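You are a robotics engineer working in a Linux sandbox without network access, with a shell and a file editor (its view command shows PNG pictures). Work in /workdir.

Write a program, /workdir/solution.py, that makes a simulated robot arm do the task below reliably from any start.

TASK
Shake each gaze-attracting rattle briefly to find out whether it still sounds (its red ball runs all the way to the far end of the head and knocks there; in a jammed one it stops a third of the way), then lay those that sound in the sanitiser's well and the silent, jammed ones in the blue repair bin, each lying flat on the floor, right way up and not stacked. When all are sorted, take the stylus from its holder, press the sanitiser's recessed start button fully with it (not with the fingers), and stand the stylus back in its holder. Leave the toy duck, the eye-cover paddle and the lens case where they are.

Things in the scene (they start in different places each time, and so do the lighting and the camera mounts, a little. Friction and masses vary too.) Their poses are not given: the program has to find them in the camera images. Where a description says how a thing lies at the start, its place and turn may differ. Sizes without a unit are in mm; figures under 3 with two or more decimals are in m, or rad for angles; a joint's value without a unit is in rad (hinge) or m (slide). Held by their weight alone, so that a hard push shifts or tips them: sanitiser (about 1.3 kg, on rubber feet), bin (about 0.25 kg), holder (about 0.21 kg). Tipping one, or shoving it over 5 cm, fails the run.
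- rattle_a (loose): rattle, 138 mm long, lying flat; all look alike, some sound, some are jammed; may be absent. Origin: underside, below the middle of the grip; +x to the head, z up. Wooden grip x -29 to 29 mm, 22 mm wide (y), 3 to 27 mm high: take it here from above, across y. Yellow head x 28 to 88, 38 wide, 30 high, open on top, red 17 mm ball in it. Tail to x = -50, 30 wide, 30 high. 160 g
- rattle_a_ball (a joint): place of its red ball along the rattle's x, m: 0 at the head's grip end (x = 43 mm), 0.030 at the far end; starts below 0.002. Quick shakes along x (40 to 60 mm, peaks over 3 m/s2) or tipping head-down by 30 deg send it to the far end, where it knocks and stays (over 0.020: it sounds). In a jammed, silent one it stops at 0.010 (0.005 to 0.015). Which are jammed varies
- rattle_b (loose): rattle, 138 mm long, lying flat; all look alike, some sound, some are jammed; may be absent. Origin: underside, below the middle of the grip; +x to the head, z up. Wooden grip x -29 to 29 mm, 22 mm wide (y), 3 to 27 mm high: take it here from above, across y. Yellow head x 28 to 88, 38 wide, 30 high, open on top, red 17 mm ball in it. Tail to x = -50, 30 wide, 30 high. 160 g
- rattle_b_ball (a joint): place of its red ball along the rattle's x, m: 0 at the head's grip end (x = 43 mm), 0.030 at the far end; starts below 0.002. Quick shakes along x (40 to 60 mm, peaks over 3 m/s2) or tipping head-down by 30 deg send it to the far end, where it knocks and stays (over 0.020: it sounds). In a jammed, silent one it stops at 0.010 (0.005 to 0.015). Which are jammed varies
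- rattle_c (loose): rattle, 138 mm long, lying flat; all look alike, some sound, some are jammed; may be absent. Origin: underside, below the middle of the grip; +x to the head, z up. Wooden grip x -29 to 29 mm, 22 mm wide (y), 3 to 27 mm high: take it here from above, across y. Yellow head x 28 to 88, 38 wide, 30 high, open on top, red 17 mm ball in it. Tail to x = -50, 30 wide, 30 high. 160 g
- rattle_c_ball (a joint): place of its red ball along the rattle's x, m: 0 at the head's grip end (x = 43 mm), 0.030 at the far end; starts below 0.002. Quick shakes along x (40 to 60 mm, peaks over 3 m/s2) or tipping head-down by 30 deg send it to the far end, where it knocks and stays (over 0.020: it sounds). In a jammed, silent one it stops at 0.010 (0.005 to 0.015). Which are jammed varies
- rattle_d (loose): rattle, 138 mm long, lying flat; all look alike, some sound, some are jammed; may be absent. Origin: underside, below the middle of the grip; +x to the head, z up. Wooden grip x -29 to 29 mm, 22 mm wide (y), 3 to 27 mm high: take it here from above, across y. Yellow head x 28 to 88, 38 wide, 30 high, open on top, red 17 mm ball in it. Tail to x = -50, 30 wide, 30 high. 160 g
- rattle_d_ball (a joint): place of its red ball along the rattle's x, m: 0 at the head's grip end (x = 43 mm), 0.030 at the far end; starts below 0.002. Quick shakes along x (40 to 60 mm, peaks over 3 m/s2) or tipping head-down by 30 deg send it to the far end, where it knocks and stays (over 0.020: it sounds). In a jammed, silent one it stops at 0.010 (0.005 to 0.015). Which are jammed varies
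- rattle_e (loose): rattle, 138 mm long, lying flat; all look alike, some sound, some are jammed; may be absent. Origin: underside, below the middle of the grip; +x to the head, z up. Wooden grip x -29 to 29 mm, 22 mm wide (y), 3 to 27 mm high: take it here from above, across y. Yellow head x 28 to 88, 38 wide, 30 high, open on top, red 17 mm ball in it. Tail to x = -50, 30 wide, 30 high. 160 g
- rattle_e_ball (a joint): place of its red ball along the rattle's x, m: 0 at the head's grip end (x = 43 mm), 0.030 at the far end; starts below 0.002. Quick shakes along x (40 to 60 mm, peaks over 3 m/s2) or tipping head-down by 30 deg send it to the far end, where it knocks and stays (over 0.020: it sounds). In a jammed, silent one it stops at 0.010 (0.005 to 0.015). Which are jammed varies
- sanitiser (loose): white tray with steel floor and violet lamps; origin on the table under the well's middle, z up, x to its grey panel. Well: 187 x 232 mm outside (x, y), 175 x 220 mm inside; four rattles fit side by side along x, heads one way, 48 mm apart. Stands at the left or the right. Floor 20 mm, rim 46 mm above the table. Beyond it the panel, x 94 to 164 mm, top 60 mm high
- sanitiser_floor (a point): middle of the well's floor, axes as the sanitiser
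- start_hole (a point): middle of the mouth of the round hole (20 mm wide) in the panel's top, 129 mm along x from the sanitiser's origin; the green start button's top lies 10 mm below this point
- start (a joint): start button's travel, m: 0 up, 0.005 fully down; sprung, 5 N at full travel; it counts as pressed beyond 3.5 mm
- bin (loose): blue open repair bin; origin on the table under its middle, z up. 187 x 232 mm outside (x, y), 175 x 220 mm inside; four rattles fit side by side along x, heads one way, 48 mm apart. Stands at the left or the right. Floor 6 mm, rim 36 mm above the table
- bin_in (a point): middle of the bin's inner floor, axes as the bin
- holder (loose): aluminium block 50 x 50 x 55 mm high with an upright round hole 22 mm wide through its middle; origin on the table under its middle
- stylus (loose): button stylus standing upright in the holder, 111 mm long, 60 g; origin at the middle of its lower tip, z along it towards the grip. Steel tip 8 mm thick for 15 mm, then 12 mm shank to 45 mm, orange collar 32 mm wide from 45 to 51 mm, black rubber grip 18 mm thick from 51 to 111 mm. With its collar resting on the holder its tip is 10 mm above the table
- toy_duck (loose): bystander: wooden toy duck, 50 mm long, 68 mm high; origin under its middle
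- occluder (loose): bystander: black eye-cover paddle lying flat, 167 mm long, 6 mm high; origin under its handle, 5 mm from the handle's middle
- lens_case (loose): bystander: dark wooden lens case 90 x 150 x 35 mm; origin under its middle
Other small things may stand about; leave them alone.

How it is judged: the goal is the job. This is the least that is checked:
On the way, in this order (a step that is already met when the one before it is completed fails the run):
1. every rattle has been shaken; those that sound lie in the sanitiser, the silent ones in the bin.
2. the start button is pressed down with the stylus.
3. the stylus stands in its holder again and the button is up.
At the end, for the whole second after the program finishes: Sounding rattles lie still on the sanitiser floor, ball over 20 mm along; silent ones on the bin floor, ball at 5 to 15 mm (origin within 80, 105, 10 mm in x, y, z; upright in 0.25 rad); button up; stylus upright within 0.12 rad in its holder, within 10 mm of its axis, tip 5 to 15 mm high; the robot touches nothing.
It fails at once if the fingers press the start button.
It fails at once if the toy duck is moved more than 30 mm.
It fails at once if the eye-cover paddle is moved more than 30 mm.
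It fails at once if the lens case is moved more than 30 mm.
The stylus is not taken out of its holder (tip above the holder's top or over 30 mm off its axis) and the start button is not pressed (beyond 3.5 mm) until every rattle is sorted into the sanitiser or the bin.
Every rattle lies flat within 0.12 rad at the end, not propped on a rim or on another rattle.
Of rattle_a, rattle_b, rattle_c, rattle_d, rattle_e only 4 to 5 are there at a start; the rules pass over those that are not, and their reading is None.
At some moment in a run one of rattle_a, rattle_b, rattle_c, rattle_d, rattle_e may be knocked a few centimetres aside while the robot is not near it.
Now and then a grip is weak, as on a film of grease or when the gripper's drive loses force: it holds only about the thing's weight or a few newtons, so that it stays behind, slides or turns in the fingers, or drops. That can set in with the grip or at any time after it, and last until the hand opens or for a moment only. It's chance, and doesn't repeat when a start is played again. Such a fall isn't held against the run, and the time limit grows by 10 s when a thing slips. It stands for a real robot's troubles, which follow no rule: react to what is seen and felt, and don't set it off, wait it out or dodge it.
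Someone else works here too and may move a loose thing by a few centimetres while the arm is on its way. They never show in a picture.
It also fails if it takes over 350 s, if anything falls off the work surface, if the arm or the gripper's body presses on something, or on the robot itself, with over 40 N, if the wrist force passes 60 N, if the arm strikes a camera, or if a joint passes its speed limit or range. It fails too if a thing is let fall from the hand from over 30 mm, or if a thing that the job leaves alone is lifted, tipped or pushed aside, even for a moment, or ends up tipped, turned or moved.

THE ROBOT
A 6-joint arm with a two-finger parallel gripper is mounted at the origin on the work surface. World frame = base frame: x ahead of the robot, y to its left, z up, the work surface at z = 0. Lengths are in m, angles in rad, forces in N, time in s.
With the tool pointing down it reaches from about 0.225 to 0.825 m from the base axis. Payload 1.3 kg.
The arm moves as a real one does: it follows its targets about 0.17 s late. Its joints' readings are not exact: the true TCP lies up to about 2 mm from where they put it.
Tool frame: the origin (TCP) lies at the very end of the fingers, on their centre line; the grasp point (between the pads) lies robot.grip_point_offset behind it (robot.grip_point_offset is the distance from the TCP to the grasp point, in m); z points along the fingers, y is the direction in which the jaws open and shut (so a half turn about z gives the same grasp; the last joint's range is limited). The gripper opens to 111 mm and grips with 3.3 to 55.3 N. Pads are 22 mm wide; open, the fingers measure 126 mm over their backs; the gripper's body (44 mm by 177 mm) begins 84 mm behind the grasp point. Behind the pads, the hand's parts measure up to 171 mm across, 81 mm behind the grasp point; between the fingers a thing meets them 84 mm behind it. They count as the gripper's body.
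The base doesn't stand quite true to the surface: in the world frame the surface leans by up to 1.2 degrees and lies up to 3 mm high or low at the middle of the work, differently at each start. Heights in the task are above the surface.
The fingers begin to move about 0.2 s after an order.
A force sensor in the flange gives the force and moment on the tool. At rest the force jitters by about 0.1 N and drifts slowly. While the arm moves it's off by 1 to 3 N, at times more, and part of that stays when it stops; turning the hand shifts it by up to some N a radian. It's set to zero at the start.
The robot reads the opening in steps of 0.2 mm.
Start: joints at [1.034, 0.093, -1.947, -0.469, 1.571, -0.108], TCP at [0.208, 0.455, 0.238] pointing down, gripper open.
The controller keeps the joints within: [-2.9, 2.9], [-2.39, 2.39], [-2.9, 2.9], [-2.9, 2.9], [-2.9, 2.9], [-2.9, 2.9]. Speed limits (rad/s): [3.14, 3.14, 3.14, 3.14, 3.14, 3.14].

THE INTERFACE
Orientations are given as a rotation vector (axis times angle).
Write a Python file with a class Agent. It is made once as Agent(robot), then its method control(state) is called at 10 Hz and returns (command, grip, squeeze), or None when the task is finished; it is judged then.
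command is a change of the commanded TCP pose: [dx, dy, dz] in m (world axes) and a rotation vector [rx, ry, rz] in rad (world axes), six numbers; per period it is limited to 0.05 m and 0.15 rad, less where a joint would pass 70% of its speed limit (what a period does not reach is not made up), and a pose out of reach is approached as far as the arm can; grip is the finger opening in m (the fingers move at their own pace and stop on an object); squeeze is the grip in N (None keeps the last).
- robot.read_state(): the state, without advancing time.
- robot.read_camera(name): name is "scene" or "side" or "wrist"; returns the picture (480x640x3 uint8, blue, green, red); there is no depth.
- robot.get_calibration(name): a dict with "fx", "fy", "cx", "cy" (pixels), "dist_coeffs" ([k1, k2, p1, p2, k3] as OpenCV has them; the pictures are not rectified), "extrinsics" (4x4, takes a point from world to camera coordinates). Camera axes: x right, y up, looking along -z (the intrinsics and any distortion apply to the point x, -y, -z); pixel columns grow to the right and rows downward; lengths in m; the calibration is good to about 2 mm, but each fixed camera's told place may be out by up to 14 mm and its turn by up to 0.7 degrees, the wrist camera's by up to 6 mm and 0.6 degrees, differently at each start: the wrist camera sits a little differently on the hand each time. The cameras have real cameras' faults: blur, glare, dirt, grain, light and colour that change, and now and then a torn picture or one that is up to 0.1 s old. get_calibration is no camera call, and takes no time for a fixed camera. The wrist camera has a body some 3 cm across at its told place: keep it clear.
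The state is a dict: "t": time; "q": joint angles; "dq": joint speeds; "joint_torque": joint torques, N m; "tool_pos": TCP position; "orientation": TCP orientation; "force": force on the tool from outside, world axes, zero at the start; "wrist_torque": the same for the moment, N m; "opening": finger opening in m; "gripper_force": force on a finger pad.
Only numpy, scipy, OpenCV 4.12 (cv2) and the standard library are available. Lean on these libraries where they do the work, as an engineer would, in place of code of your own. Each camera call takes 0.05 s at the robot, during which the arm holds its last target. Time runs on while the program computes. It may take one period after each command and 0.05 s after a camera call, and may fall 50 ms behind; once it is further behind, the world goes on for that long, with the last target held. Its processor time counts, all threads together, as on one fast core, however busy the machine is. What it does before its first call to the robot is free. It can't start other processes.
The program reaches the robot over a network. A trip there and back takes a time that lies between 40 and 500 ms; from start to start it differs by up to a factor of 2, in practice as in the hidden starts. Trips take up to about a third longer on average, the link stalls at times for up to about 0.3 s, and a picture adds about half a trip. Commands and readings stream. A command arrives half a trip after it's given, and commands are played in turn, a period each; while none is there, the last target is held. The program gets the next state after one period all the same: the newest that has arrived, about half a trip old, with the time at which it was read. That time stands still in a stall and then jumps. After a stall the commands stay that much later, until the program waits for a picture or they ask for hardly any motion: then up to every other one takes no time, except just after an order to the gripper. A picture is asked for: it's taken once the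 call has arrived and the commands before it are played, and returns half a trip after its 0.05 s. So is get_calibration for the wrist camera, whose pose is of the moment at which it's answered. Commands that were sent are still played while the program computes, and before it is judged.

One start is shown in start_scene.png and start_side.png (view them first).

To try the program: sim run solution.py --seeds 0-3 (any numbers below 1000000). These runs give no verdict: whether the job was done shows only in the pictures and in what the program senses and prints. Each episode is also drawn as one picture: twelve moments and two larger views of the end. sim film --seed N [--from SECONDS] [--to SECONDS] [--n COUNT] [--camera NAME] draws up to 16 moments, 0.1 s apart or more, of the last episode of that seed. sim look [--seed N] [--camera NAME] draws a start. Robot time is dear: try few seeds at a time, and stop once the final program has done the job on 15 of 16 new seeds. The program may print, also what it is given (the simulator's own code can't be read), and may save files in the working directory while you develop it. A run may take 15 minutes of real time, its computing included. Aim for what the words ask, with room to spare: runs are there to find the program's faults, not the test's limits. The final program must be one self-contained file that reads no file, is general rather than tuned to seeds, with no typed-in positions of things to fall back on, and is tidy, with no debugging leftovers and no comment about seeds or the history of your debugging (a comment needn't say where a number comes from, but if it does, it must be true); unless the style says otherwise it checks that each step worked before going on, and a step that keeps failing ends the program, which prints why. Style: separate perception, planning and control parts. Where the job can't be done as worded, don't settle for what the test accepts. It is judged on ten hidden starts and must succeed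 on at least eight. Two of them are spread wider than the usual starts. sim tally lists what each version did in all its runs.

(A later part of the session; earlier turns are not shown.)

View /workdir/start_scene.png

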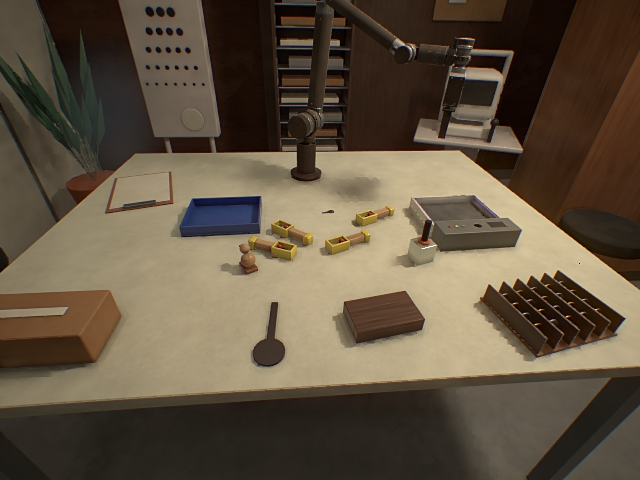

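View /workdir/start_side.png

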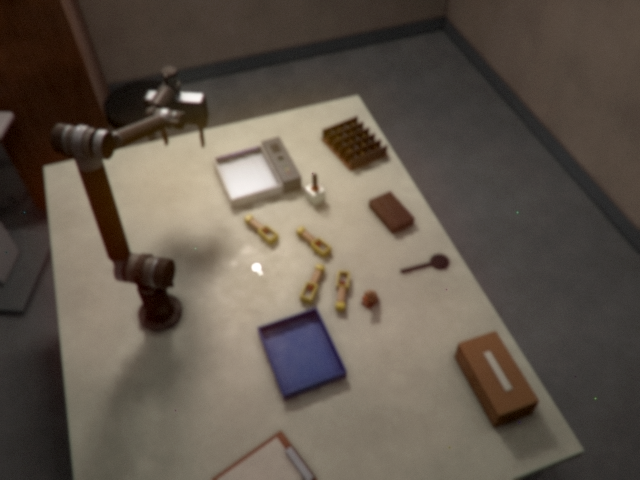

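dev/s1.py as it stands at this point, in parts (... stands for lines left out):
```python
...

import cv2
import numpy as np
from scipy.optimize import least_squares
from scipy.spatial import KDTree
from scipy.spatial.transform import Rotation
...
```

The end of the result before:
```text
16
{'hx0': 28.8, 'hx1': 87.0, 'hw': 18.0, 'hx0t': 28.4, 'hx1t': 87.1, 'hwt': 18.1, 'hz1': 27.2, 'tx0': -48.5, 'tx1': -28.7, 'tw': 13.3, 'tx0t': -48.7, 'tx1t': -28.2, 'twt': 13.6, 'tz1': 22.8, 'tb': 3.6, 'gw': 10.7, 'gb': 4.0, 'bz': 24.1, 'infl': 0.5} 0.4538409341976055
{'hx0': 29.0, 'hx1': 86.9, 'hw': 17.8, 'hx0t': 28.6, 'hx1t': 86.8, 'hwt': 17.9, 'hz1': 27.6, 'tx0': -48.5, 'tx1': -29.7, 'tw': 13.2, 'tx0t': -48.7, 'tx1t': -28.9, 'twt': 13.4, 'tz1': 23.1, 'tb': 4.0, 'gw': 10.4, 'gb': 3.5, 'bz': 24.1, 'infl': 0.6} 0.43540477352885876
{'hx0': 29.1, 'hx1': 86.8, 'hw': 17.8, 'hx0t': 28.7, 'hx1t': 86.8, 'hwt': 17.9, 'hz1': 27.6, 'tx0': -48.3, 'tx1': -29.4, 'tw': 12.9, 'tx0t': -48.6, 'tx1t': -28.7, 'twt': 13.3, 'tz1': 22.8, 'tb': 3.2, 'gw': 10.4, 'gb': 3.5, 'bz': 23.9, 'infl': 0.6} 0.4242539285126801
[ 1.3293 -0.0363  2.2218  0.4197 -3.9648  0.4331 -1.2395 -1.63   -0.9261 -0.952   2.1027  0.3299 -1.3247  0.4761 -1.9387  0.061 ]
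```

```bash
cd /workdir; python3 - <<'E'
s=open('dev/s2.py').read()
a=s.index('RATTLE = [');b=s.index('BIN = [')
s=s[:a]+'''# The rounded parts look a little smaller than the boxes above.
RATTLE = [Part(bevelled((28.4, 87.2), (-18.2, 18.2), (-1, 29.5), 1.8), "yellow", hidden_by=(box(*RATTLE_GRIP),)),
          Part(bevelled((-48.8, -28.7), (-13.5, 13.5), (0, 27), 3.4), "yellow", hidden_by=(box(*RATTLE_GRIP),)),
          Part(bevelled((-29, 29), (-10.7, 10.7), (3, 27), 3.7), "warm",
               hidden_by=(box(*RATTLE_HEAD), box(*RATTLE_TAIL)), weight=0.5)]
BALL_START = np.array([43, 0, 23]) * MM

'''+s[b:]
a=s.index("                foreign = ");b=s.index("            if footprint is None")
s=s[:a]+'''                foreign = (warm > 0.2) | (view.sample("dark", pixels)[0] > -0.4)
                filled += free & foreign
                empty += free & ~foreign
            solid = binary_opening(filled > empty, np.ones((2, 2)))
            footprint = binary_dilation(solid, iterations=3) & (True if footprint is None else footprint)
            points.append(ground[solid & footprint] + (0, 0, top * MM))
'''+s[s.index("        self.clutter = np.vstack(points)"):]
s=s.replace("footprint, points = None, []","footprint, points = True, []").replace("footprint = binary_dilation(solid, iterations=3) & (True if footprint is None else footprint)","footprint = footprint & binary_dilation(solid, iterations=3)")
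s=s.replace('''        self.rattles = []
        self.fit_plane()
        self.rattles = self.find_rattles(views)
        for rattle in self.rattles:
            rattle.pose = fit_model(RATTLE, views, rattle.pose, ON_ANY_TABLE, (4, 3)).pose
        self.fit_plane()
''','''        self.fit_plane()
        self.rattles = self.find_rattles(views)
''')
s=s.replace("self.table_height((0.5, 0)) + self.plane[0] * (x - 0.5) + self.plane[1] * y","self.table_height((x, y))").replace("return self.plane @ (point[0] - 0.5, point[1], 1)","return self.plane[0] * (point[0] - 0.5) + self.plane[1] * point[1] + self.plane[2]")
open('dev/s2.py','w').write(s)
s=open('dev/s1.py').read()
s=s.replace("from scipy.optimize","from scipy.ndimage import binary_dilation, binary_opening\nfrom scipy.optimize")
open('dev/s1.py','w').write(s)
E
cat > dev/s3.py <<'E'
# ======================================================================================
# Planning
# ======================================================================================

POINTING_DOWN = pose(rotvec=(np.pi, 0, 0))
TRAVEL_HEIGHT = 0.155       # of the fingertips: above everything on the table
UPPER_ARM, FOREARM, WRIST_LINK, HAND_LENGTH = 0.4106, 0.3373, 0.1582, 0.2238
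SHOULDER_HEIGHT, SHOULDER_OFFSET = 0.206, 0.0537
SHAKE_SWING = 0.036         # commanded; the arm follows with about 50 mm from end to end


def looking_down(x, y, z, yaw=0.0):
    return pose((x, y, z), (0, 0, yaw)) @ POINTING_DOWN


def arm_posture(tool):
    """First and last joint angle for a tool pose, and the distance from shoulder to wrist."""
    wrist = tool[:3, 3] - HAND_LENGTH * tool[:3, 2]
    first = np.arctan2(wrist[1], wrist[0]) - np.arcsin(SHOULDER_OFFSET / max(np.hypot(*wrist[:2]), 0.06))
    axis = np.array([-np.sin(first), np.cos(first), 0])
    link = np.cross(tool[:3, 2], axis)
    link /= np.linalg.norm(link)
    last = np.arctan2(-link @ tool[:3, 1], link @ tool[:3, 0])
    span = np.linalg.norm(wrist - WRIST_LINK * link - SHOULDER_OFFSET * axis - (0, 0, SHOULDER_HEIGHT))
    return first, last, span


def reachable(tool, last_limit=2.8):
    _, last, span = arm_posture(tool)
    return (abs(last) < last_limit and 0.13 < span < 0.985 * (UPPER_ARM + FOREARM)
            and np.hypot(*tool[:2, 3]) > 0.235)


def blend(a, b, shares, turn_shares=None):
    """Poses on the straight way from a to b, turning the way the last joint can."""
    def split(tool):
        lean = Rotation.align_vectors([tool[:3, 2]], [(0, 0, -1)])[0].as_rotvec()
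        yaw = yaw_of(pose(rotvec=-lean) @ tool)
        return lean, (yaw - bearing(tool[:3, 3]) + np.pi) % (2 * np.pi) - np.pi

    def bearing(point):
        return np.arctan2(point[1], point[0]) - np.arcsin(SHOULDER_OFFSET / np.hypot(*point[:2]))

    (lean_a, twist_a), (lean_b, twist_b) = split(a), split(b)
    poses = []
    for share, turn in zip(shares, shares if turn_shares is None else turn_shares):
        point = a[:3, 3] + share * (b[:3, 3] - a[:3, 3])
        yaw = bearing(point) + twist_a + turn * (twist_b - twist_a)
        poses.append(pose(point, lean_a + turn * (lean_b - lean_a)) @ looking_down(0, 0, 0, yaw))
    return poses


def dense(waypoints, step=0.012):
    """Poses along a path, about a step apart for a point 90 mm from the tool's axis."""
    poses = [waypoints[0]]
    for a, b in zip(waypoints, waypoints[1:]):
        distance, angle = difference(a, b)
        turn = max(angle, abs(arm_posture(a)[1] - arm_posture(b)[1]))
        count = int((distance + 0.09 * turn) / step) + 1
        poses += blend(a, b, np.arange(1, count + 1) / count)
    return poses


def hand_boxes(opening):
    """Fingers, body and camera as boxes in the tool frame (mm)."""
    half = opening / MM / 2
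    return [((-11, 11), (half, half + 9), (-35, 0)), ((-11, 11), (-half - 9, -half), (-35, 0)),
            ((-11, 11), (-half - 12, half + 12), (-92, -35)), ((-23, 23), (-89, 89), (-200, -92)),
            ((20, 100), (-15, 40), (-200, -142))]


def clearance(points, boxes, poses, enough=0.03):
    """Least signed distance from the points to the boxes at any of the poses."""
    limits = np.array(boxes, float) * MM
    centres, halves = limits.mean(2), np.diff(limits)[..., 0] / 2
    corners = np.vstack([box(*piece) for piece in boxes])
    least = enough
    for where in poses:
        extent = apply(where, corners)
        points_near = points[points[:, 2] > extent[:, 2].min() - enough]
        points_near = points_near[np.all((points_near > extent.min(0) - enough)
                                         & (points_near < extent.max(0) + enough), axis=1)]
        if len(points_near):
            excess = np.abs(apply(inv(where), points_near)[:, None] - centres) - halves
            distances = np.linalg.norm(np.maximum(excess, 0), axis=2) + np.minimum(excess.max(2), 0)
            least = min(least, distances.min())
    return least


@dataclass
class Load:
    """A thing between the jaws."""
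    boxes: tuple
    width: float
    in_hand: np.ndarray     # its pose in the tool frame

    def tool_for(self, where):
        return where @ inv(self.in_hand)

    def clearance(self, points, tools, opening=None):
        return min(clearance(points, self.boxes, [tool @ self.in_hand for tool in tools]),
                   clearance(points, hand_boxes(opening or self.width), tools))

    def depth(self, tool):
        """How far its lowest corner lies below the fingertips."""
        corners = np.vstack([box(*piece) for piece in self.boxes])
        return tool[2, 3] - apply(tool @ self.in_hand, corners)[:, 2].min()


@dataclass
class Grasp:
    on_thing: np.ndarray    # the tool's pose in the thing's frame
    opening: float
    head_in_view: bool = True


def rattle_grasp(x, lean, backwards):
    """The tool's pose in a rattle's frame, with the camera over the head unless backwards."""
    return (pitched((x, 0, 15 * MM), lean) @ pose((x, 0, (5 + 8 * abs(lean)) * MM), (0, 0, np.pi * backwards))
            @ POINTING_DOWN)


def plan_rattle_grasp(scene, rattle):
    """The best clear, reachable grasp of a rattle, or None."""
    points = scene.solid_points(without=rattle)
    points = points[np.linalg.norm(points[:, :2] - rattle.middle[:2], axis=1) < 0.22]
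    ends = np.vstack([skin(*RATTLE_HEAD), skin(*RATTLE_TAIL)])
    options = sorted(((abs(x - 12) * 0.15 + abs(lean) * 8 + (44 - opening) * 0.15 + 30 * backwards,
                       x * MM, lean, opening * MM, backwards)
                      for x, lean, opening, backwards in product(
                          (12, 6, 0, -6, -12), (0, -0.25, 0.25, -0.5, 0.5), (44, 36, 30), (False, True))))
    best, best_value = None, -np.inf
    for cost, x, lean, opening, backwards in options:
        if 21 - cost < best_value:
            break
        grasp = Grasp(rattle_grasp(x, lean, backwards), opening, not backwards)
        tool = rattle.pose @ grasp.on_thing
        if not (reachable(tool) and reachable(shifted(tool, z=0.14))):
            continue
        if clearance(ends, hand_boxes(22 * MM), [grasp.on_thing]) < 2 * MM:
            continue
        room = clearance(points, hand_boxes(opening), [shifted(tool, z=z) for z in (0, 0.03, 0.06)])
        value = 3 * min(room / MM, 7) - cost
        if room > 0.5 * MM and value > best_value:
            best, best_value = grasp, value
    return best


def plan_carry(scene, load, start, goal):
    """Waypoints up, across and down to the goal: low, clear, and not over other things."""
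    points = scene.solid_points()
    hazards = (KDTree(scene.delicate_points()[:, :2]), 4.0), (KDTree(points[:, :2]), 1.0)
    axis = np.array([np.mean(piece, axis=1) for piece in load.boxes]) * MM
    line = goal[:3, 3] - start[:3, 3]
    across = np.array([-line[1], line[0], 0]) / max(np.hypot(*line[:2]), 1e-6)
    detours = (0, -0.06, 0.06, -0.12, 0.12, -0.18, 0.18) if np.hypot(*line[:2]) > 0.08 else (0,)
    turns = (0.5, 0.1, 0.9) if difference(start, goal)[1] > 0.3 else (0.5,)
    lowest = max(start[2, 3], goal[2, 3])
    depth = max(load.depth(start), load.depth(goal))
    heights = scene.table_height(start[:3, 3] + line / 2) + depth + np.array([0.05, 0.065, 0.09, 0.145])
    for height in (lowest, *heights[heights > lowest]):
        a, b = at_height(start, height), at_height(goal, height)
        routes = []
        for detour, turn in product(detours, turns):
            route = [a, shifted(blend(a, b, [0.5], [turn])[0], *(detour * across)), b]
            tools = dense(route, 0.02)
            places = np.array([apply(tool @ load.in_hand, axis)[:, :2] for tool in tools])
            cost = sum(weight * np.sum(tree.query(places, distance_upper_bound=0.04)[0].min(1) < 0.04)
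                       for tree, weight in hazards)
            routes.append((len(tools) + cost, route, tools))
        for _, route, tools in sorted(routes, key=lambda r: r[0]):
            room = min(0.012, load.clearance(points, [a, b]) - MM)
            if room > 4 * MM and all(reachable(t, 2.88) for t in tools) and load.clearance(points, tools) > room:
                return [*route, goal]
    raise Setback("there is no clear way to carry it")


def plan_shake(scene, load, where):
    """The tool pose about which to shake the rattle: low, near where it lay, and clear."""
    points = scene.solid_points()
    base = scene.level(where[:3, 3], yaw_of(where), where[2, 3])
    options = sorted((lift + 0.5 * np.hypot(x, y), x, y, lift) for lift, x, y in product(
        (0.022, 0.045, 0.062, 0.09, 0.145), (0, -0.025, 0.025, -0.05, 0.05), (0, -0.03, 0.03)))
    for _, x, y, lift in options:
        centre = base @ pose((x, y, lift))
        tools = [load.tool_for(centre @ pose((s * SHAKE_SWING, 0, 0))) for s in (-1, 0, 1)]
        if all(reachable(tool, 2.87) for tool in tools) and load.clearance(points, tools) > 0.01:
            return tools[1]
    raise Setback("there is no room to shake the rattle")


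def plan_slot(scene, load, tray, tool):
    """The pose for the held rattle on a tray's floor, side by side with the others."""
    points = scene.solid_points()
    inmates = [r for r in scene.rattles if tray.covers(r.middle)]
    best, best_value = None, -np.inf
    for turn, slot, nudge in product((0, np.pi), (-76, -25.5, 25.5, 76), (0, -5, 5, -12, 12, -24, 24)):
        where = tray.pose @ pose((0, (slot + nudge) * MM, tray.floor), (0, 0, turn)) @ pose((-19 * MM, 0, 0))
        goal = load.tool_for(where)
        if abs(slot + nudge) > 82 or not reachable(goal):
            continue
        room = load.clearance(points, [goal, shifted(goal, z=0.025)], opening=30 * MM)
        against = sum(r.pose[:3, 0] @ where[:3, 0] < 0 for r in inmates)
        distance, angle = difference(tool, goal)
        value = (min(room / MM, 8) - 0.4 * abs(nudge) - 3 * against - 10 * distance - 0.3 * angle
                 - abs(arm_posture(goal)[1]))
        if room > 3 * MM and value > best_value:
            best, best_value = where, value
    if best is None:
        raise Setback(f"there is no room left in the {tray.name}")
    return best


def plan_resting_place(scene, load, where):
    """A free place on the table nearby, from which the rattle can be taken head in view."""
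    points = scene.solid_points()
    steps = np.arange(-0.21, 0.211, 0.03)
    options = sorted((np.hypot(x, y) + 0.04 * abs(turn), x, y, turn)
                     for x, y, turn in product(steps, steps, (0, -0.6, 0.6, -1.0, 1.0, -1.5, 1.5)))
    for _, x, y, turn in options:
        place = scene.level(where[:3, 3] + (x, y, 0), yaw_of(where) + turn)
        tool = load.tool_for(place)
        if (reachable(tool) and reachable(place @ rattle_grasp(0, 0, False), 2.65)
                and not any(tray.covers(place[:3, 3], 0.02) for tray in scene.trays)
                and load.clearance(points, [tool, shifted(tool, z=0.03)], opening=44 * MM) > 0.012):
            return place
    raise Setback("there is no free place to put the rattle down")


def plan_stylus_grasp(scene):
    """Take the grip just above the collar, which then backs up the fingers in a press."""
    points = np.vstack([scene.clutter, *(apply(tray.pose, tray.skin) for tray in scene.trays)])
    upright = scene.level(scene.stylus[:3, 3], 0, scene.stylus[2, 3])
    for yaw in (0, 0.5, -0.5, 1.0, -1.0, 1.5, -1.5):
        tool = upright @ looking_down(0, 0, 56 * MM, yaw)
        if reachable(tool) and clearance(points, hand_boxes(44 * MM), [tool]) > 6 * MM:
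            return Grasp(inv(upright) @ tool, 44 * MM)
    raise Setback("the stylus cannot be reached")


def survey_poses():
    """Wrist-camera stations whose pictures together cover the table within reach."""
    return [looking_down(x, y, 0.37) for x, y in (
        (0.41, 0.29), (0.64, 0.25), (0.66, 0.0), (0.64, -0.25), (0.41, -0.29), (0.43, 0.0))]


# ======================================================================================
# Control
# ======================================================================================

PERIOD = 0.1
SQUEEZE = 45.0


class Dropped(Setback):
    """The jaws have closed on nothing."""


class Arm:
    """Motions as generators that yield one command a period."""

    def __init__(self, robot):
        self.robot = robot
        self.states = deque([robot.read_state()], maxlen=12)
        self.target = self.pose         # the commanded pose: the sum of the commands sent
        self.grip = self.state["opening"]
        self.load = None
        self.moved_at = self.state["t"]

    @property
    def state(self):
        return self.states[-1]

    @property
    def pose(self):
        return pose(self.state["tool_pos"], self.state["orientation"])

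    def feel(self, state):
        if state["t"] > self.state["t"]:
            self.states.append(state)

    def step(self, target=None):
        command = np.zeros(6)
        if target is not None:
            command = np.r_[target[:3, 3] - self.target[:3, 3], rotvec_of(target @ inv(self.target))]
            self.target, self.moved_at = target, self.state["t"]
        yield command, self.grip, SQUEEZE
        if self.load is not None and self.state["opening"] < self.load.width - 6 * MM:
            self.load = None
            raise Dropped("it slipped out of the fingers")

    def wait(self, seconds):
        until = self.state["t"] + seconds
        while self.state["t"] < until:
            yield from self.step()

    def still(self, count=2):
        recent = list(self.states)[-count:]
        return (np.ptp([s["tool_pos"] for s in recent], axis=0).max() < 0.5 * MM
                and np.abs(self.state["dq"]).max() < 0.03)

    def settle(self):
        """Wait until the arm rests. If it rests off its target, the sum of commands was wrong."""
        while True:
            waited = self.state["t"] - self.moved_at
            distance, angle = difference(self.pose, self.target)
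            if waited > 0.35 and distance < 1.5 * MM and angle < 0.008 and self.still():
                return
            if (waited > 1.3 and self.still(4)) or waited > 3:
                self.target = self.pose
                return
            yield from self.step()

    def timed(self, waypoints, speed):
        """The path's poses a period apart, starting and stopping gently."""
        path = dense([self.target, *waypoints], 0.004)
        joints = np.array([arm_posture(tool)[:2] for tool in path])
        steps = np.array([difference(a, b) for a, b in zip(path, path[1:])])
        turns = np.maximum(steps[:, 1], np.abs(np.diff(joints, axis=0)).max(1))
        times = np.r_[0, np.cumsum(np.maximum(steps[:, 0] / speed, turns / 1.25) + 1e-9)]
        ramp = 3 if speed < 0.1 else 5
        count = int(times[-1] / PERIOD) + 1
        shares = np.cumsum(np.convolve(np.ones(count), np.ones(ramp))) / (count * ramp)
        places = np.interp(shares * times[-1], times, np.arange(len(path)))
        return [blend(path[i], path[i + 1], [place - i])[0]
                for place in places for i in [min(int(place), len(path) - 2)]]

    def move(self, *waypoints, speed=0.3):
        for target in self.timed(waypoints, speed):
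            yield from self.step(target)

    def travel(self, goal, height):
        """With empty hand: straight up to a height, across, and down to the goal."""
        height = max(height, self.target[2, 3]) if goal[2, 3] < height else height
        start = at_height(self.target, max(height, self.target[2, 3]))
        yield from self.move(start, shifted(start, z=0.0), at_height(goal, max(height, goal[2, 3])), goal)

    def rest_force(self):
        return np.mean([s["force"] for s in list(self.states)[-3:]], axis=0)

    def probe(self, goal, speed, limit, zero=None):
        """Move towards the goal until the force rises by the limit; tell whether it did."""
        zero = self.rest_force() if zero is None else zero
        path = self.timed([goal], speed)
        for target in path + [None] * 15:
            yield from self.step(target)
            change = self.state["force"] - zero
            if change[2] > limit or np.hypot(*change[:2]) > 2 * limit + 4:
                yield from self.step(self.pose)
                return True
            if target is None and difference(self.pose, goal)[0] < 0.8 * MM:
                break
        return False

    def set_jaws(self, opening):
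        """Order an opening and wait until the fingers have come to rest."""
        self.grip, start = opening, self.state["t"]
        while self.state["t"] < start + 2.5:
            yield from self.step()
            recent = [s["opening"] for s in list(self.states)[-3:]]
            arrived = abs(recent[-1] - opening) < 1.5 * MM
            if arrived or (np.ptp(recent) < 0.5 * MM and self.state["gripper_force"] > 2 and opening < recent[-1]):
                return

    def take(self, load):
        yield from self.set_jaws(0.0)
        if abs(self.state["opening"] - load.width) > 4 * MM:
            raise Setback(f"the jaws closed to {self.state['opening'] / MM:.0f} mm")
        self.load = load

    def release(self, opening):
        self.load = None
        yield from self.set_jaws(opening)

    def shake(self, direction):
        """Three swings at 2 Hz along a direction."""
        centre = self.target
        for phase in np.arange(1, 16) * 2 * np.pi / 5:
            yield from self.step(shifted(centre, *(direction * SHAKE_SWING * np.sin(phase))))


E
cat > dev/s4.py <<'E'
# ======================================================================================
# The job
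# ======================================================================================

FEWEST_RATTLES = 4
TRIES = 4


class Job:
    """The steps of the task, as generators of commands."""

    def __init__(self, robot):
        self.robot = robot
        self.arm = Arm(robot)
        self.scene = Scene()
        self.camera = None

    def report(self, text):
        print(f"{self.arm.state['t']:6.1f} s  {text}")

    def run(self):
        yield from self.attempt("surveying the table", self.first_survey)
        yield from self.sort_rattles()
        yield from self.start_sanitiser()
        yield from self.arm.move(shifted(self.arm.target, z=0.05))
        yield from self.arm.settle()
        self.report("done")

    def attempt(self, what, step, *arguments):
        """Run a step, again after a setback; one that keeps failing ends the job."""
        for _ in range(TRIES):
            try:
                return (yield from step(*arguments))
            except Setback as setback:
                reason = setback
                self.report(f"{what}: {reason}")
        raise Failure(f"{what} failed {TRIES} times, lastly because {reason}")

    # ---- looking ----

    def look(self):
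        """A view from the wrist camera with the arm at rest."""
        arm = self.arm
        for _ in range(3):
            yield from arm.settle()
            if self.camera is None:
                self.camera = Camera(self.robot.get_calibration("wrist"), arm.pose)
            before, opening = arm.pose, arm.state["opening"]
            picture = self.robot.read_camera("wrist")
            arm.feel(self.robot.read_state())
            if difference(before, arm.pose)[0] < MM and abs(arm.state["opening"] - opening) < 2 * MM:
                break
        return View(self.camera, self.camera.develop(picture), arm.pose, arm.state["opening"])

    def travel_height(self, tool):
        return self.scene.table_height(tool[:3, 3]) + TRAVEL_HEIGHT

    def look_from(self, tool, opening):
        """Go over the top of everything to a pose, with empty hand, and look."""
        arm = self.arm
        if arm.target[2, 3] < self.travel_height(arm.target) - 0.01:
            yield from arm.move(at_height(arm.target, self.travel_height(arm.target)), speed=0.25)
        arm.grip = opening
        yield from arm.move(tool, speed=0.33)
        return (yield from self.look())

    def survey(self):
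        views = []
        stations = survey_poses()
        if self.arm.target[1, 3] < 0:
            stations = stations[4::-1] + stations[5:]
        for station in stations:
            views.append((yield from self.look_from(station, 0.111)))
        return views

    def first_survey(self):
        views = yield from self.survey()
        if calibrate_mount(self.camera, views).quality <= 0.7:
            raise Setback("the fingers are not seen clearly")
        self.scene.discover(views)
        self.report(f"found {len(self.scene.rattles)} rattles")

    def inspect_tray(self, tray):
        """Look into a tray from above and note how it and its rattles lie."""
        x, y, z = apply(tray.pose, (-0.01, 0.01, 0.2))
        view = yield from self.look_from(looking_down(x, y, z, yaw_of(tray.pose)), 0.111)
        self.scene.update_tray(tray, view)
        self.scene.update_rattles([view])

    # ---- rattles ----

    def unsorted(self):
        return [rattle for rattle in self.scene.rattles if self.scene.tray_of(rattle) is None]

    def sort_rattles(self):
        """Deal with the rattles one by one until a fresh survey shows all of them sorted."""
        scene = self.scene
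        for _ in range(TRIES):
            setbacks = 0
            skipped = []
            while self.unsorted():
                here = self.arm.target[:3, 3]
                rattle = min(self.unsorted(), key=lambda r: np.linalg.norm(r.middle - here) + sum(
                    np.linalg.norm(r.middle - place) < 0.03 for place in skipped))
                try:
                    yield from self.sort_rattle(rattle)
                    setbacks = 0
                except Setback as setback:
                    self.report(f"sorting a rattle: {setback}")
                    setbacks += 1
                    skipped.append(rattle.middle)
                    if setbacks > TRIES + 1:
                        raise Failure(f"sorting keeps failing, lastly because {setback}")
                    yield from self.recover()
            views = yield from self.survey()
            scene.rattles = [rattle for rattle in scene.rattles if scene.tray_of(rattle)]
            scene.update_rattles(views)
            for tray in sorted(scene.trays, key=lambda t: t is scene.sanitiser):
                yield from self.attempt(f"checking the {tray.name}", self.inspect_tray, tray)
            strays = scene.stray_yellow(views)
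            if len(scene.rattles) >= FEWEST_RATTLES and not self.unsorted() and not strays:
                self.report(f"all {len(scene.rattles)} rattles are sorted")
                return
            self.report(f"{len(scene.rattles)} rattles seen, {len(self.unsorted())} unsorted, strays {strays}")
        raise Failure("not all rattles could be found and sorted")

    def recover(self):
        """After a setback: let go of anything still held, and look at what lies below."""
        arm = self.arm
        if arm.load is not None:
            try:
                yield from self.put_aside()
            except Dropped:
                self.report("it slipped out of the fingers while being put down")
            except Setback as setback:
                raise Failure(f"the rattle cannot be put down: {setback}")
        yield from arm.set_jaws(max(arm.grip, 30 * MM))
        x, y = arm.pose[:2, 3]
        above = looking_down(x, y, 0.24, np.clip(yaw_of(arm.target) - np.arctan2(y, x), -2.4, 2.4) + np.arctan2(y, x))
        view = yield from self.look_from(above, 0.111)
        self.scene.update_rattles([view])

    def sort_rattle(self, rattle):
        arm, scene = self.arm, self.scene
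        grasp = yield from self.pick_rattle(rattle)
        lay = arm.pose @ arm.load.in_hand
        if not grasp.head_in_view:
            self.report("turning a rattle round so that the camera can see into its head")
            yield from self.put_aside()
            return
        yield from self.carry(plan_shake(scene, arm.load, lay))
        travel = yield from self.test_rattle()
        tray = next(tray for tray in scene.trays if tray.takes(travel))
        self.report(f"ball at {travel / MM:.0f} mm: this one goes into the {tray.name}")
        yield from self.lay_in_tray(tray, travel)

    def sight_rattle(self, rattle, view):
        """The rattle as it lies now, which may be a few centimetres from where it lay."""
        found = self.scene.update_rattles([view])
        near = [r for r in found if np.linalg.norm(r.middle - rattle.middle) < 0.07
                and self.scene.tray_of(r) is None]
        if not near:
            if rattle in self.scene.rattles:
                self.scene.rattles.remove(rattle)
            raise Setback("the rattle is not where it was")
        return min(near, key=lambda r: np.linalg.norm(r.middle - rattle.middle))

    def choose_grasp(self, rattle):
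        grasp = plan_rattle_grasp(self.scene, rattle)
        if grasp is None:
            raise Setback("there is no clear way to grasp the rattle")
        return grasp, rattle.pose @ grasp.on_thing

    def pick_rattle(self, rattle):
        """Look from above, look again from close by, then grasp."""
        arm = self.arm
        tool = rattle.pose @ rattle_grasp(0, 0, False)
        tool = looking_down(*tool[:2, 3], self.travel_height(tool), yaw_of(tool))
        if not reachable(tool):
            tool = tool @ pose(rotvec=(0, 0, np.pi)) @ pose((-0.04, 0, 0))
        view = yield from self.look_from(tool, 0.08)
        rattle = self.sight_rattle(rattle, view)
        for _ in range(TRIES):
            grasp, tool = self.choose_grasp(rattle)
            over = at_height(tool, max(self.travel_height(tool), arm.target[2, 3]))
            hover = shifted(tool, z=0.05)
            if not grasp.head_in_view:
                hover = over
            arm.grip = grasp.opening
            yield from arm.move(at_height(arm.target, over[2, 3]), over, hover, speed=0.2)
            if not grasp.head_in_view:
                yield from arm.settle()
                break
            planned, rattle = rattle, self.sight_rattle(rattle, (yield from self.look()))
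            distance, angle = difference(planned.pose, rattle.pose)
            if distance < 6 * MM and angle < 0.08:
                tool = rattle.pose @ grasp.on_thing
                break
        else:
            raise Setback("the rattle does not keep still")
        zero = arm.rest_force()
        yield from arm.move(shifted(tool, z=0.04), speed=0.1)
        if (yield from arm.probe(tool, 0.04, 6.0, zero)) and arm.pose[2, 3] > tool[2, 3] + 5 * MM:
            yield from arm.move(shifted(arm.target, z=0.03))
            raise Setback("the fingers met something on the way down")
        yield from arm.take(Load(RATTLE_BOXES, 22 * MM, inv(grasp.on_thing)))
        arm.load.in_hand[:3, 3] += (inv(arm.pose) @ tool)[:3, 3] * (1, 0, 1)
        self.scene.rattles.remove(rattle)
        return grasp

    def carry(self, goal):
        yield from self.arm.move(*plan_carry(self.scene, self.arm.load, self.arm.target, goal), speed=0.22)

    def check_held_rattle(self):
        """Measure how the rattle sits in the hand; return the view and how far it has slipped."""
        load = self.arm.load
        pivot = inv(load.in_hand)[:3, 3] + (0, 0, 10 * MM)
        for _ in range(3):
            view = yield from self.look()
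            fit = fit_held_rattle(view, view.tool @ load.in_hand, pivot)
            if fit.quality > 0.6:
                before, load.in_hand = load.in_hand, inv(view.tool) @ fit.pose
                ends = box((-50, 88), (0,), (15,))
                return view, np.linalg.norm(apply(before, ends) - apply(load.in_hand, ends), axis=1).max()
        raise Setback("the rattle is not seen in the hand")

    def test_rattle(self):
        """Shake the rattle and return its ball's travel; a short one must repeat to count."""
        arm = self.arm
        yield from self.check_held_rattle()
        previous = None
        for _ in range(TRIES):
            yield from arm.shake((arm.target @ arm.load.in_hand)[:3, 0])
            view, slip = yield from self.check_held_rattle()
            travel = ball_travel(view, view.tool @ arm.load.in_hand)
            self.report(f"DBG slip {slip / MM:.1f} travel {travel}")
            if slip > 6 * MM:
                raise Setback(f"it has slipped {slip / MM:.0f} mm in the fingers")
            if self.scene.sanitiser.takes(travel):
                return travel
            if self.scene.bin.takes(travel) and self.scene.bin.takes(previous):
                return travel
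            previous = travel
        raise Setback("the ball's place is not clear")

    def lay_in_tray(self, tray, travel):
        arm, scene = self.arm, self.scene
        lift = tray.rim - tray.floor + 0.018
        where = plan_slot(scene, arm.load, tray, arm.target)
        for _ in range(TRIES):
            yield from self.carry(shifted(arm.load.tool_for(where), z=lift))
            view, slip = yield from self.check_held_rattle()
            for piece in RATTLE_BOXES:
                view.cover(apply(view.tool @ arm.load.in_hand, box(*piece)))
            scene.update_tray(tray, view)
            scene.update_rattles([view])
            planned, where = where, plan_slot(scene, arm.load, tray, arm.target)
            self.report(f"DBG slip {slip / MM:.1f} slot moved {difference(planned, where)}")
            if difference(planned, where)[0] < 8 * MM:
                break
        yield from self.put_down(where, 30 * MM)
        laid = Rattle(where, travel, True, 0.0)
        scene.rattles.append(laid)
        view = yield from self.look_from(at_height(arm.target, self.travel_height(arm.target)), 0.08)
        found = scene.update_rattles([view])
        if not any(scene.tray_of(r) is tray and np.linalg.norm(r.middle - laid.middle) < 0.02 for r in found):
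            raise Setback(f"the rattle is not seen lying flat in the {tray.name}")

    def put_down(self, where, opening):
        """Lower the load until it is felt to rest at the pose, and let go."""
        arm = self.arm
        tool = arm.load.tool_for(where)
        yield from arm.move(at_height(tool, arm.target[2, 3]), speed=0.1)
        yield from arm.settle()
        zero = arm.rest_force()
        touched = yield from arm.probe(shifted(tool, z=4 * MM), 0.04, 5.0, zero)
        if not touched:
            touched = yield from arm.probe(shifted(tool, z=-5 * MM), 0.012, 3.0, zero)
        self.report(f"DBG touched {touched} at {(arm.pose[2, 3] - tool[2, 3]) / MM:.1f}")
        if arm.pose[2, 3] > tool[2, 3] + 12 * MM:
            yield from arm.move(shifted(arm.target, z=0.02), speed=0.1)
            raise Setback("it met something on the way down")
        yield from arm.release(opening)

    def put_aside(self):
        """Lay the held rattle on a free part of the table, to be taken afresh."""
        arm, scene = self.arm, self.scene
        where = plan_resting_place(scene, arm.load, arm.target @ arm.load.in_hand)
        yield from self.carry(shifted(arm.load.tool_for(where), z=0.02))
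        yield from self.put_down(where, 40 * MM)
        scene.rattles.append(Rattle(where, None, True, 0.0))

    # ---- stylus ----

    def start_sanitiser(self):
        yield from self.attempt("taking the stylus", self.take_stylus)
        yield from self.attempt("pressing the start button", self.press_button)
        yield from self.attempt("putting the stylus back", self.return_stylus)

    def look_at_stylus(self):
        scene = self.scene
        tool = looking_down(*scene.holder[:2, 3], self.travel_height(scene.holder))
        view = yield from self.look_from(shifted(tool, x=-0.01), 0.08)
        return scene.update_standing_stylus(view)

    def take_stylus(self):
        arm, scene = self.arm, self.scene
        before = scene.stylus
        yield from self.look_at_stylus()
        scene.holder = shifted(scene.holder, *(scene.stylus - before)[:2, 3])
        grasp = plan_stylus_grasp(scene)
        upright = scene.level(scene.stylus[:3, 3], 0, scene.stylus[2, 3])
        tool = upright @ grasp.on_thing
        arm.grip = grasp.opening
        yield from arm.move(at_height(tool, arm.target[2, 3]))
        yield from arm.settle()
        if (yield from arm.probe(tool, 0.05, 6.0)) and arm.pose[2, 3] > tool[2, 3] + 8 * MM:
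            yield from arm.move(shifted(arm.target, z=0.03))
            raise Setback("the fingers met something on the way down")
        yield from arm.take(Load(STYLUS_BOXES, 18 * MM, inv(grasp.on_thing)))
        scene.stylus = None
        yield from self.check_held_stylus()
        yield from arm.move(tool @ pose((0, 0, -0.065)), speed=0.08)
        yield from self.check_held_stylus()

    def check_held_stylus(self):
        load = self.arm.load
        view = yield from self.look()
        fit = fit_held_stylus(view, view.tool @ load.in_hand)
        self.report(f"DBG stylus in hand {(inv(view.tool) @ fit.pose)[:3, 3] / MM} q {fit.quality:.2f} {fit.seen}")
        if fit.quality > 0.6:
            load.in_hand = inv(view.tool) @ fit.pose
        for solid in (STYLUS_COLLAR, STYLUS_GRIP, rings(6, (0, 45))):
            view.cover(apply(view.tool @ load.in_hand, solid))
        return view

    def stylus_tool(self, point):
        """The tool pose that stands the held stylus upright with its tip at a point."""
        arm = self.arm
        return arm.load.tool_for(self.scene.level(point, yaw_of(arm.target @ arm.load.in_hand), point[2]))

    def aim_stylus(self, mouth, update):
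        """Bring the tip over a hole, having looked at the hole from just beside it."""
        for _ in range(TRIES):
            aim = mouth()
            yield from self.carry(self.stylus_tool(aim + (0, 0, 0.02)) @ pose((-0.04, 0, 0)))
            update((yield from self.check_held_stylus()))
            self.report(f"DBG aim {(mouth() - aim) / MM}")
            if np.linalg.norm(mouth() - aim) < 8 * MM:
                break
        yield from self.arm.move(self.stylus_tool(mouth() + (0, 0, 0.012)), speed=0.1)
        yield from self.arm.settle()
        return mouth()

    def tip_depth(self, mouth):
        return mouth[2] - (self.arm.pose @ self.arm.load.in_hand)[2, 3]

    def press_button(self):
        arm, scene = self.arm, self.scene
        mouth = yield from self.aim_stylus(lambda: apply(scene.sanitiser.pose, START_HOLE),
                                           lambda view: scene.update_tray(scene.sanitiser, view))
        above = arm.target
        pressed = yield from arm.probe(self.stylus_tool(mouth - (0, 0, 0.024)), 0.01, 8.0)
        depth = self.tip_depth(mouth)
        yield from arm.wait(0.5)
        yield from arm.move(shifted(above, z=0.008), speed=0.06)
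        if not pressed or depth < 12 * MM:
            raise Setback(f"the tip stopped {depth / MM:.0f} mm down the hole")
        self.report(f"start button pressed, tip {depth / MM:.1f} mm down")

    def return_stylus(self):
        arm, scene = self.arm, self.scene
        mouth = yield from self.aim_stylus(lambda: apply(scene.holder, (0, 0, 55 * MM)), scene.update_empty_holder)
        yield from self.put_down(self.stylus_tool(mouth - (0, 0, 45 * MM)) @ arm.load.in_hand, 44 * MM)
        fit = yield from self.look_at_stylus()
        self.report(f"DBG {(inv(scene.holder) @ fit.pose)[:3, 3] / MM}")


class Agent:
    def __init__(self, robot):
        self.job = Job(robot)
        self.commands = self.job.run()

    def control(self, state):
        self.job.arm.feel(state)
        try:
            return next(self.commands, None)
        except Failure as failure:
            self.job.report(f"giving up: {failure}")
            return None
E
cat > dev/rec.py <<'E'

import pickle as _pk, traceback as _tb
np.set_printoptions(precision=2,suppress=True,linewidth=170)
_A=Agent
class _R:
    def __init__(s,r): s.r=r; s.shots=[]; s.cal=None
    def read_state(s): return s.r.read_state()
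    def get_calibration(s,n):
        k=s.r.get_calibration(n); s.cal=(k,s.r.read_state()); return k
    def read_camera(s,n):
        im=s.r.read_camera(n); s.shots.append((im,s.r.read_state())); return im
class Agent(_A):
    def __init__(s,robot):
        s.rr=_R(robot); s.log=[]; super().__init__(s.rr)
        s.tag='%05d'%(abs(robot.get_calibration('scene')['extrinsics'][:3,3].sum())*1e7%100000); print('tag',s.tag)
    def control(s,st):
        try: c=super().control(st)
        except Exception: _tb.print_exc(file=__import__('sys').stdout); c=None
        if st['t']>352: c=None
        s.log.append((st,s.job.arm.target.copy(),s.job.arm.grip,s.job.arm.load is not None))
        if c is None: _pk.dump(dict(log=s.log,shots=s.rr.shots,cal=s.rr.cal,mount=s.job.camera.mount,plane=s.job.scene.plane),open(f'/workdir/data/r_{s.tag}.pkl','wb'))
        return c
E
cat > dev/mk.sh <<'E'
cd /workdir; cat dev/s1.py dev/s2.py dev/s3.py dev/s4.py > solution.py; cat solution.py dev/rec.py > dev/trial.py; cp solution.py dev/per.py
E
sh dev/mk.sh; python3 dev/a8.py | grep -v '^  '; cat > dev/t1.py <<'E'
import sys; sys.path.insert(0,'dev')
import per as M; from per import *; from ld import *
import time
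for f in FS[:4]:
    cam,V=load(M,f); calibrate_mount(cam,V[:6]); sc=Scene(); sc.discover(V[:6])
    for r in list(sc.rattles):
        t=time.time(); g=plan_rattle_grasp(sc,r); t1=time.time(); print(g and (g.on_thing[:3,3],g.opening,g.head_in_view),end=' ')
        L=Load(RATTLE_BOXES,.022,inv(g.on_thing)); sc.rattles.remove(r); tool=r.pose@g.on_thing
        s=plan_shake(sc,L,r.pose); t2=time.time(); print((s-tool)[:3,3],end=' ')
        tr=sc.trays[len(sc.rattles)%2]; w=plan_slot(sc,L,tr,s); t3=time.time(); c=plan_carry(sc,L,s,shifted(L.tool_for(w),z=.045)); t4=time.time()
        print(apply(inv(tr.pose),w[:3,3]),c[1][2,3],np.diff([t,t1,t2,t3,t4])); sc.rattles.append(Rattle(w,.01,True,1))
d=pickle.load(open('data/p2_17280.pkl','rb'))
for s in d['shots'][6:]: print(arm_posture(pose(s[3]['tool_pos'],s[3]['orientation']))[:2],s[3]['q'][[0,5]])
E
python3 dev/t1.py
```

View /workdir/m.png

```text
p2_17280
time 1.7517316341400146 [ 0.0049  0.0115 -0.0055] 3830 []
bin [ 457.1465 -266.4516   -7.8052] dz 1.0 [11.7481 -0.3939] -0.056
san [393.6939 423.011   -1.3418] dz -0.2 [ 4.3119 -3.3916] -0.052
sty [ 610.1638 -235.9107    0.5945] dz 8.3 [-14.1023   4.5776] 0.040
R q1.00 True 2.0 [535.764  182.3064  -3.0502] dz 0.2 [0.1647 0.0707] -0.604
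R q1.00 True 2.0 [446.607   46.1946  -5.0542] dz 0.2 [-0.0168  0.0133] 0.898
R q1.00 True 1.5 [ 639.1432 -151.2377   -6.4462] dz 0.1 [ 0.3682 -0.1002] -0.084
R q0.94 True -0.5 [710.2476 -43.1346  -4.6069] dz 0.4 [-0.0697  0.1372] 1.844
p2_78071
time 2.323472499847412 [ 0.0075 -0.002  -0.0039] 4602 []
bin [345.9712 325.612   -5.8678] dz -0.2 [ 7.4403 -4.7791] -0.042
san [ 365.3462 -282.1679   -4.3434] dz 0.0 [-6.0572 10.4528] 0.014
sty [671.3462 117.5614   7.5492] dz 10.4 [ 2.8346 -0.9692] -0.031
R q1.00 True 3.0 [414.6269 120.6775  -4.871 ] dz -0.1 [0.3299 0.182 ] -1.267
R q1.00 True 1.5 [522.7886 112.6909  -3.8647] dz 0.1 [ 0.242  -0.0202] -1.295
R q1.00 True 0.5 [598.1103 -10.0683  -3.2305] dz -0.1 [ 0.2278 -0.01  ] -2.694
R q0.84 True 1.0 [691.4538 -97.6008  -2.1895] dz 0.1 [0.3353 0.0153] -1.320
p2_25163
time 2.3094708919525146 [-0.0157 -0.0064  0.0004] 4238 []
bin [ 521.8681 -448.4179    3.3862] dz 0.4 [5.5899 0.0802] -0.039
san [423.4528 347.8947  -0.6018] dz -0.0 [ 2.2983 -4.3142] -0.048
sty [ 629.4379 -205.8715    6.9179] dz 7.2 [  2.7966 -10.6011] 0.015
R q1.00 True -1.5 [ 505.0356 -229.9345    1.5426] dz -0.3 [ 0.0712 -0.2838] 0.878
R q1.00 True 1.5 [603.1571 -51.7395  -0.8777] dz -0.0 [-0.3378  0.0821] -0.782
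R q1.00 True 1.5 [654.0966  62.8721  -2.5479] dz -0.2 [ 0.2714 -0.0906] 0.748
R q1.00 True 1.0 [ 490.4713 -136.3005    1.3443] dz -0.1 [0.249  0.0067] 0.784
p2_70328
time 2.429774522781372 [ 0.0238  0.0214 -0.0032] 2587 []
bin [ 357.1231 -346.3584  -14.8943] dz -0.9 [-26.3732  26.8775] 0.011
san [403.9385 368.8354   2.5587] dz 0.1 [-19.1815  19.0018] 0.004
sty [668.5328 158.9755  16.1362] dz 11.9 [-18.5717  26.7495] 0.049
R q1.00 True 0.5 [471.4734 175.7432   0.3977] dz 0.5 [ 0.1785 -0.1014] 0.119
R q1.00 True 2.5 [519.4895  23.3145  -2.4343] dz -0.2 [-0.0901  0.0904] -1.107
R q1.00 True 1.0 [671.6847  33.3125   1.9926] dz 0.4 [-0.2014 -0.0591] -0.266
R q0.96 True 0.5 [ 513.7421 -180.5563   -6.3287] dz 0.4 [ 0.0662 -0.1531] 1.725
R q0.48 True 18.5 [751.431  476.8874  12.6554] dz -0.3 [ 0.1277 -0.1452] -1.316
(array([0.012, 0.   , 0.005]), 0.044, True) [-0.0001 -0.0003  0.022 ] [-0.019  -0.0255  0.02  ] 0.06819096650320684 [0.0023 0.0041 0.1359 0.1276]
(array([0.012, 0.   , 0.005]), 0.044, True) [-0.0001 -0.0003  0.022 ] [-0.019   0.0255  0.02  ] 0.0690104449315117 [0.0017 0.0035 0.1835 0.0871]
(array([0.004 , 0.    , 0.0072]), 0.044, True) [0.0024 0.0296 0.0224] [-0.019 -0.071  0.02 ] 0.06964715353027351 [0.0162 0.0206 0.2104 0.078 ]
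(array([0.012, 0.   , 0.005]), 0.044, True) [-0.0001 -0.0003  0.022 ] [-0.019  0.076  0.02 ] 0.06982188925757829 [0.0021 0.0039 0.2248 0.1628]
(array([0.012, 0.   , 0.005]), 0.044, True) [ 0.0073 -0.0238  0.0221] [-0.019   0.0255  0.02  ] 0.0654683224564697 [0.0022 0.0117 0.1496 0.0822]
(array([0.012, 0.   , 0.005]), 0.044, True) [-0.007   0.0241  0.0219] [-0.019  -0.0255  0.02  ] 0.06588427625120914 [0.0023 0.0082 0.1829 0.0709]
(array([0.012, 0.   , 0.005]), 0.044, True) [-0.0002  0.      0.022 ] [-0.019  0.076  0.02 ] 0.06505644664011007 [0.0024 0.0039 0.2013 0.1142]
(array([0.012, 0.   , 0.005]), 0.044, True) [-0.0002  0.      0.022 ] [-0.019 -0.076  0.02 ] 0.09214131098607564 [0.0024 0.0045 0.247  1.6486]
(array([0.012, 0.   , 0.005]), 0.044, True) [0.0003 0.0001 0.022 ] [-0.019  -0.0255  0.02  ] 0.06959726993206801 [0.0026 0.0051 0.1461 0.0779]
(array([0.012, 0.   , 0.005]), 0.044, True) [0.0003 0.0001 0.022 ] [-0.019   0.0255  0.02  ] 0.06934960222665927 [0.0024 0.0048 0.1901 0.0918]
(array([0.012, 0.   , 0.005]), 0.044, True) [0.0003 0.0001 0.022 ] [-0.019 -0.076  0.02 ] 0.06984250952271784 [0.0027 0.0048 0.2132 0.1187]
(array([0.012, 0.   , 0.005]), 0.044, True) [0.0003 0.0001 0.022 ] [-0.019  0.076  0.02 ] 0.06910436263600946 [0.002  0.004  0.2417 0.0872]
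(array([0.012, 0.   , 0.005]), 0.044, True) [-0.0005 -0.0005  0.022 ] [-0.019  0.076  0.006] 0.04072956457329801 [0.003  0.0047 0.1392 0.0493]
(array([0.012, 0.   , 0.005]), 0.044, True) [-0.0005 -0.0005  0.022 ] [-0.019   0.0255  0.006 ] 0.0409927625911333 [0.0021 0.004  0.1661 0.0781]
(array([0.012, 0.   , 0.005]), 0.044, True) [-0.0488  0.0127  0.0211] [-0.019  -0.0255  0.006 ] 0.04125856652993725 [0.0024 0.0446 0.1912 0.0553]
(array([0.012, 0.   , 0.005]), 0.044, True) [-0.0005 -0.0005  0.022 ] [-0.019 -0.076  0.006] 0.04152176454777253 [0.0019 0.0035 0.219  0.0784]
None 
Traceback (most recent call last):
  File "/workdir/dev/t1.py", line 8, in <module>
    L=Load(RATTLE_BOXES,.022,inv(g.on_thing)); sc.rattles.remove(r); tool=r.pose@g.on_thing
                                 ^^^^^^^^^^
AttributeError: 'NoneType' object has no attribute 'on_thing'
```

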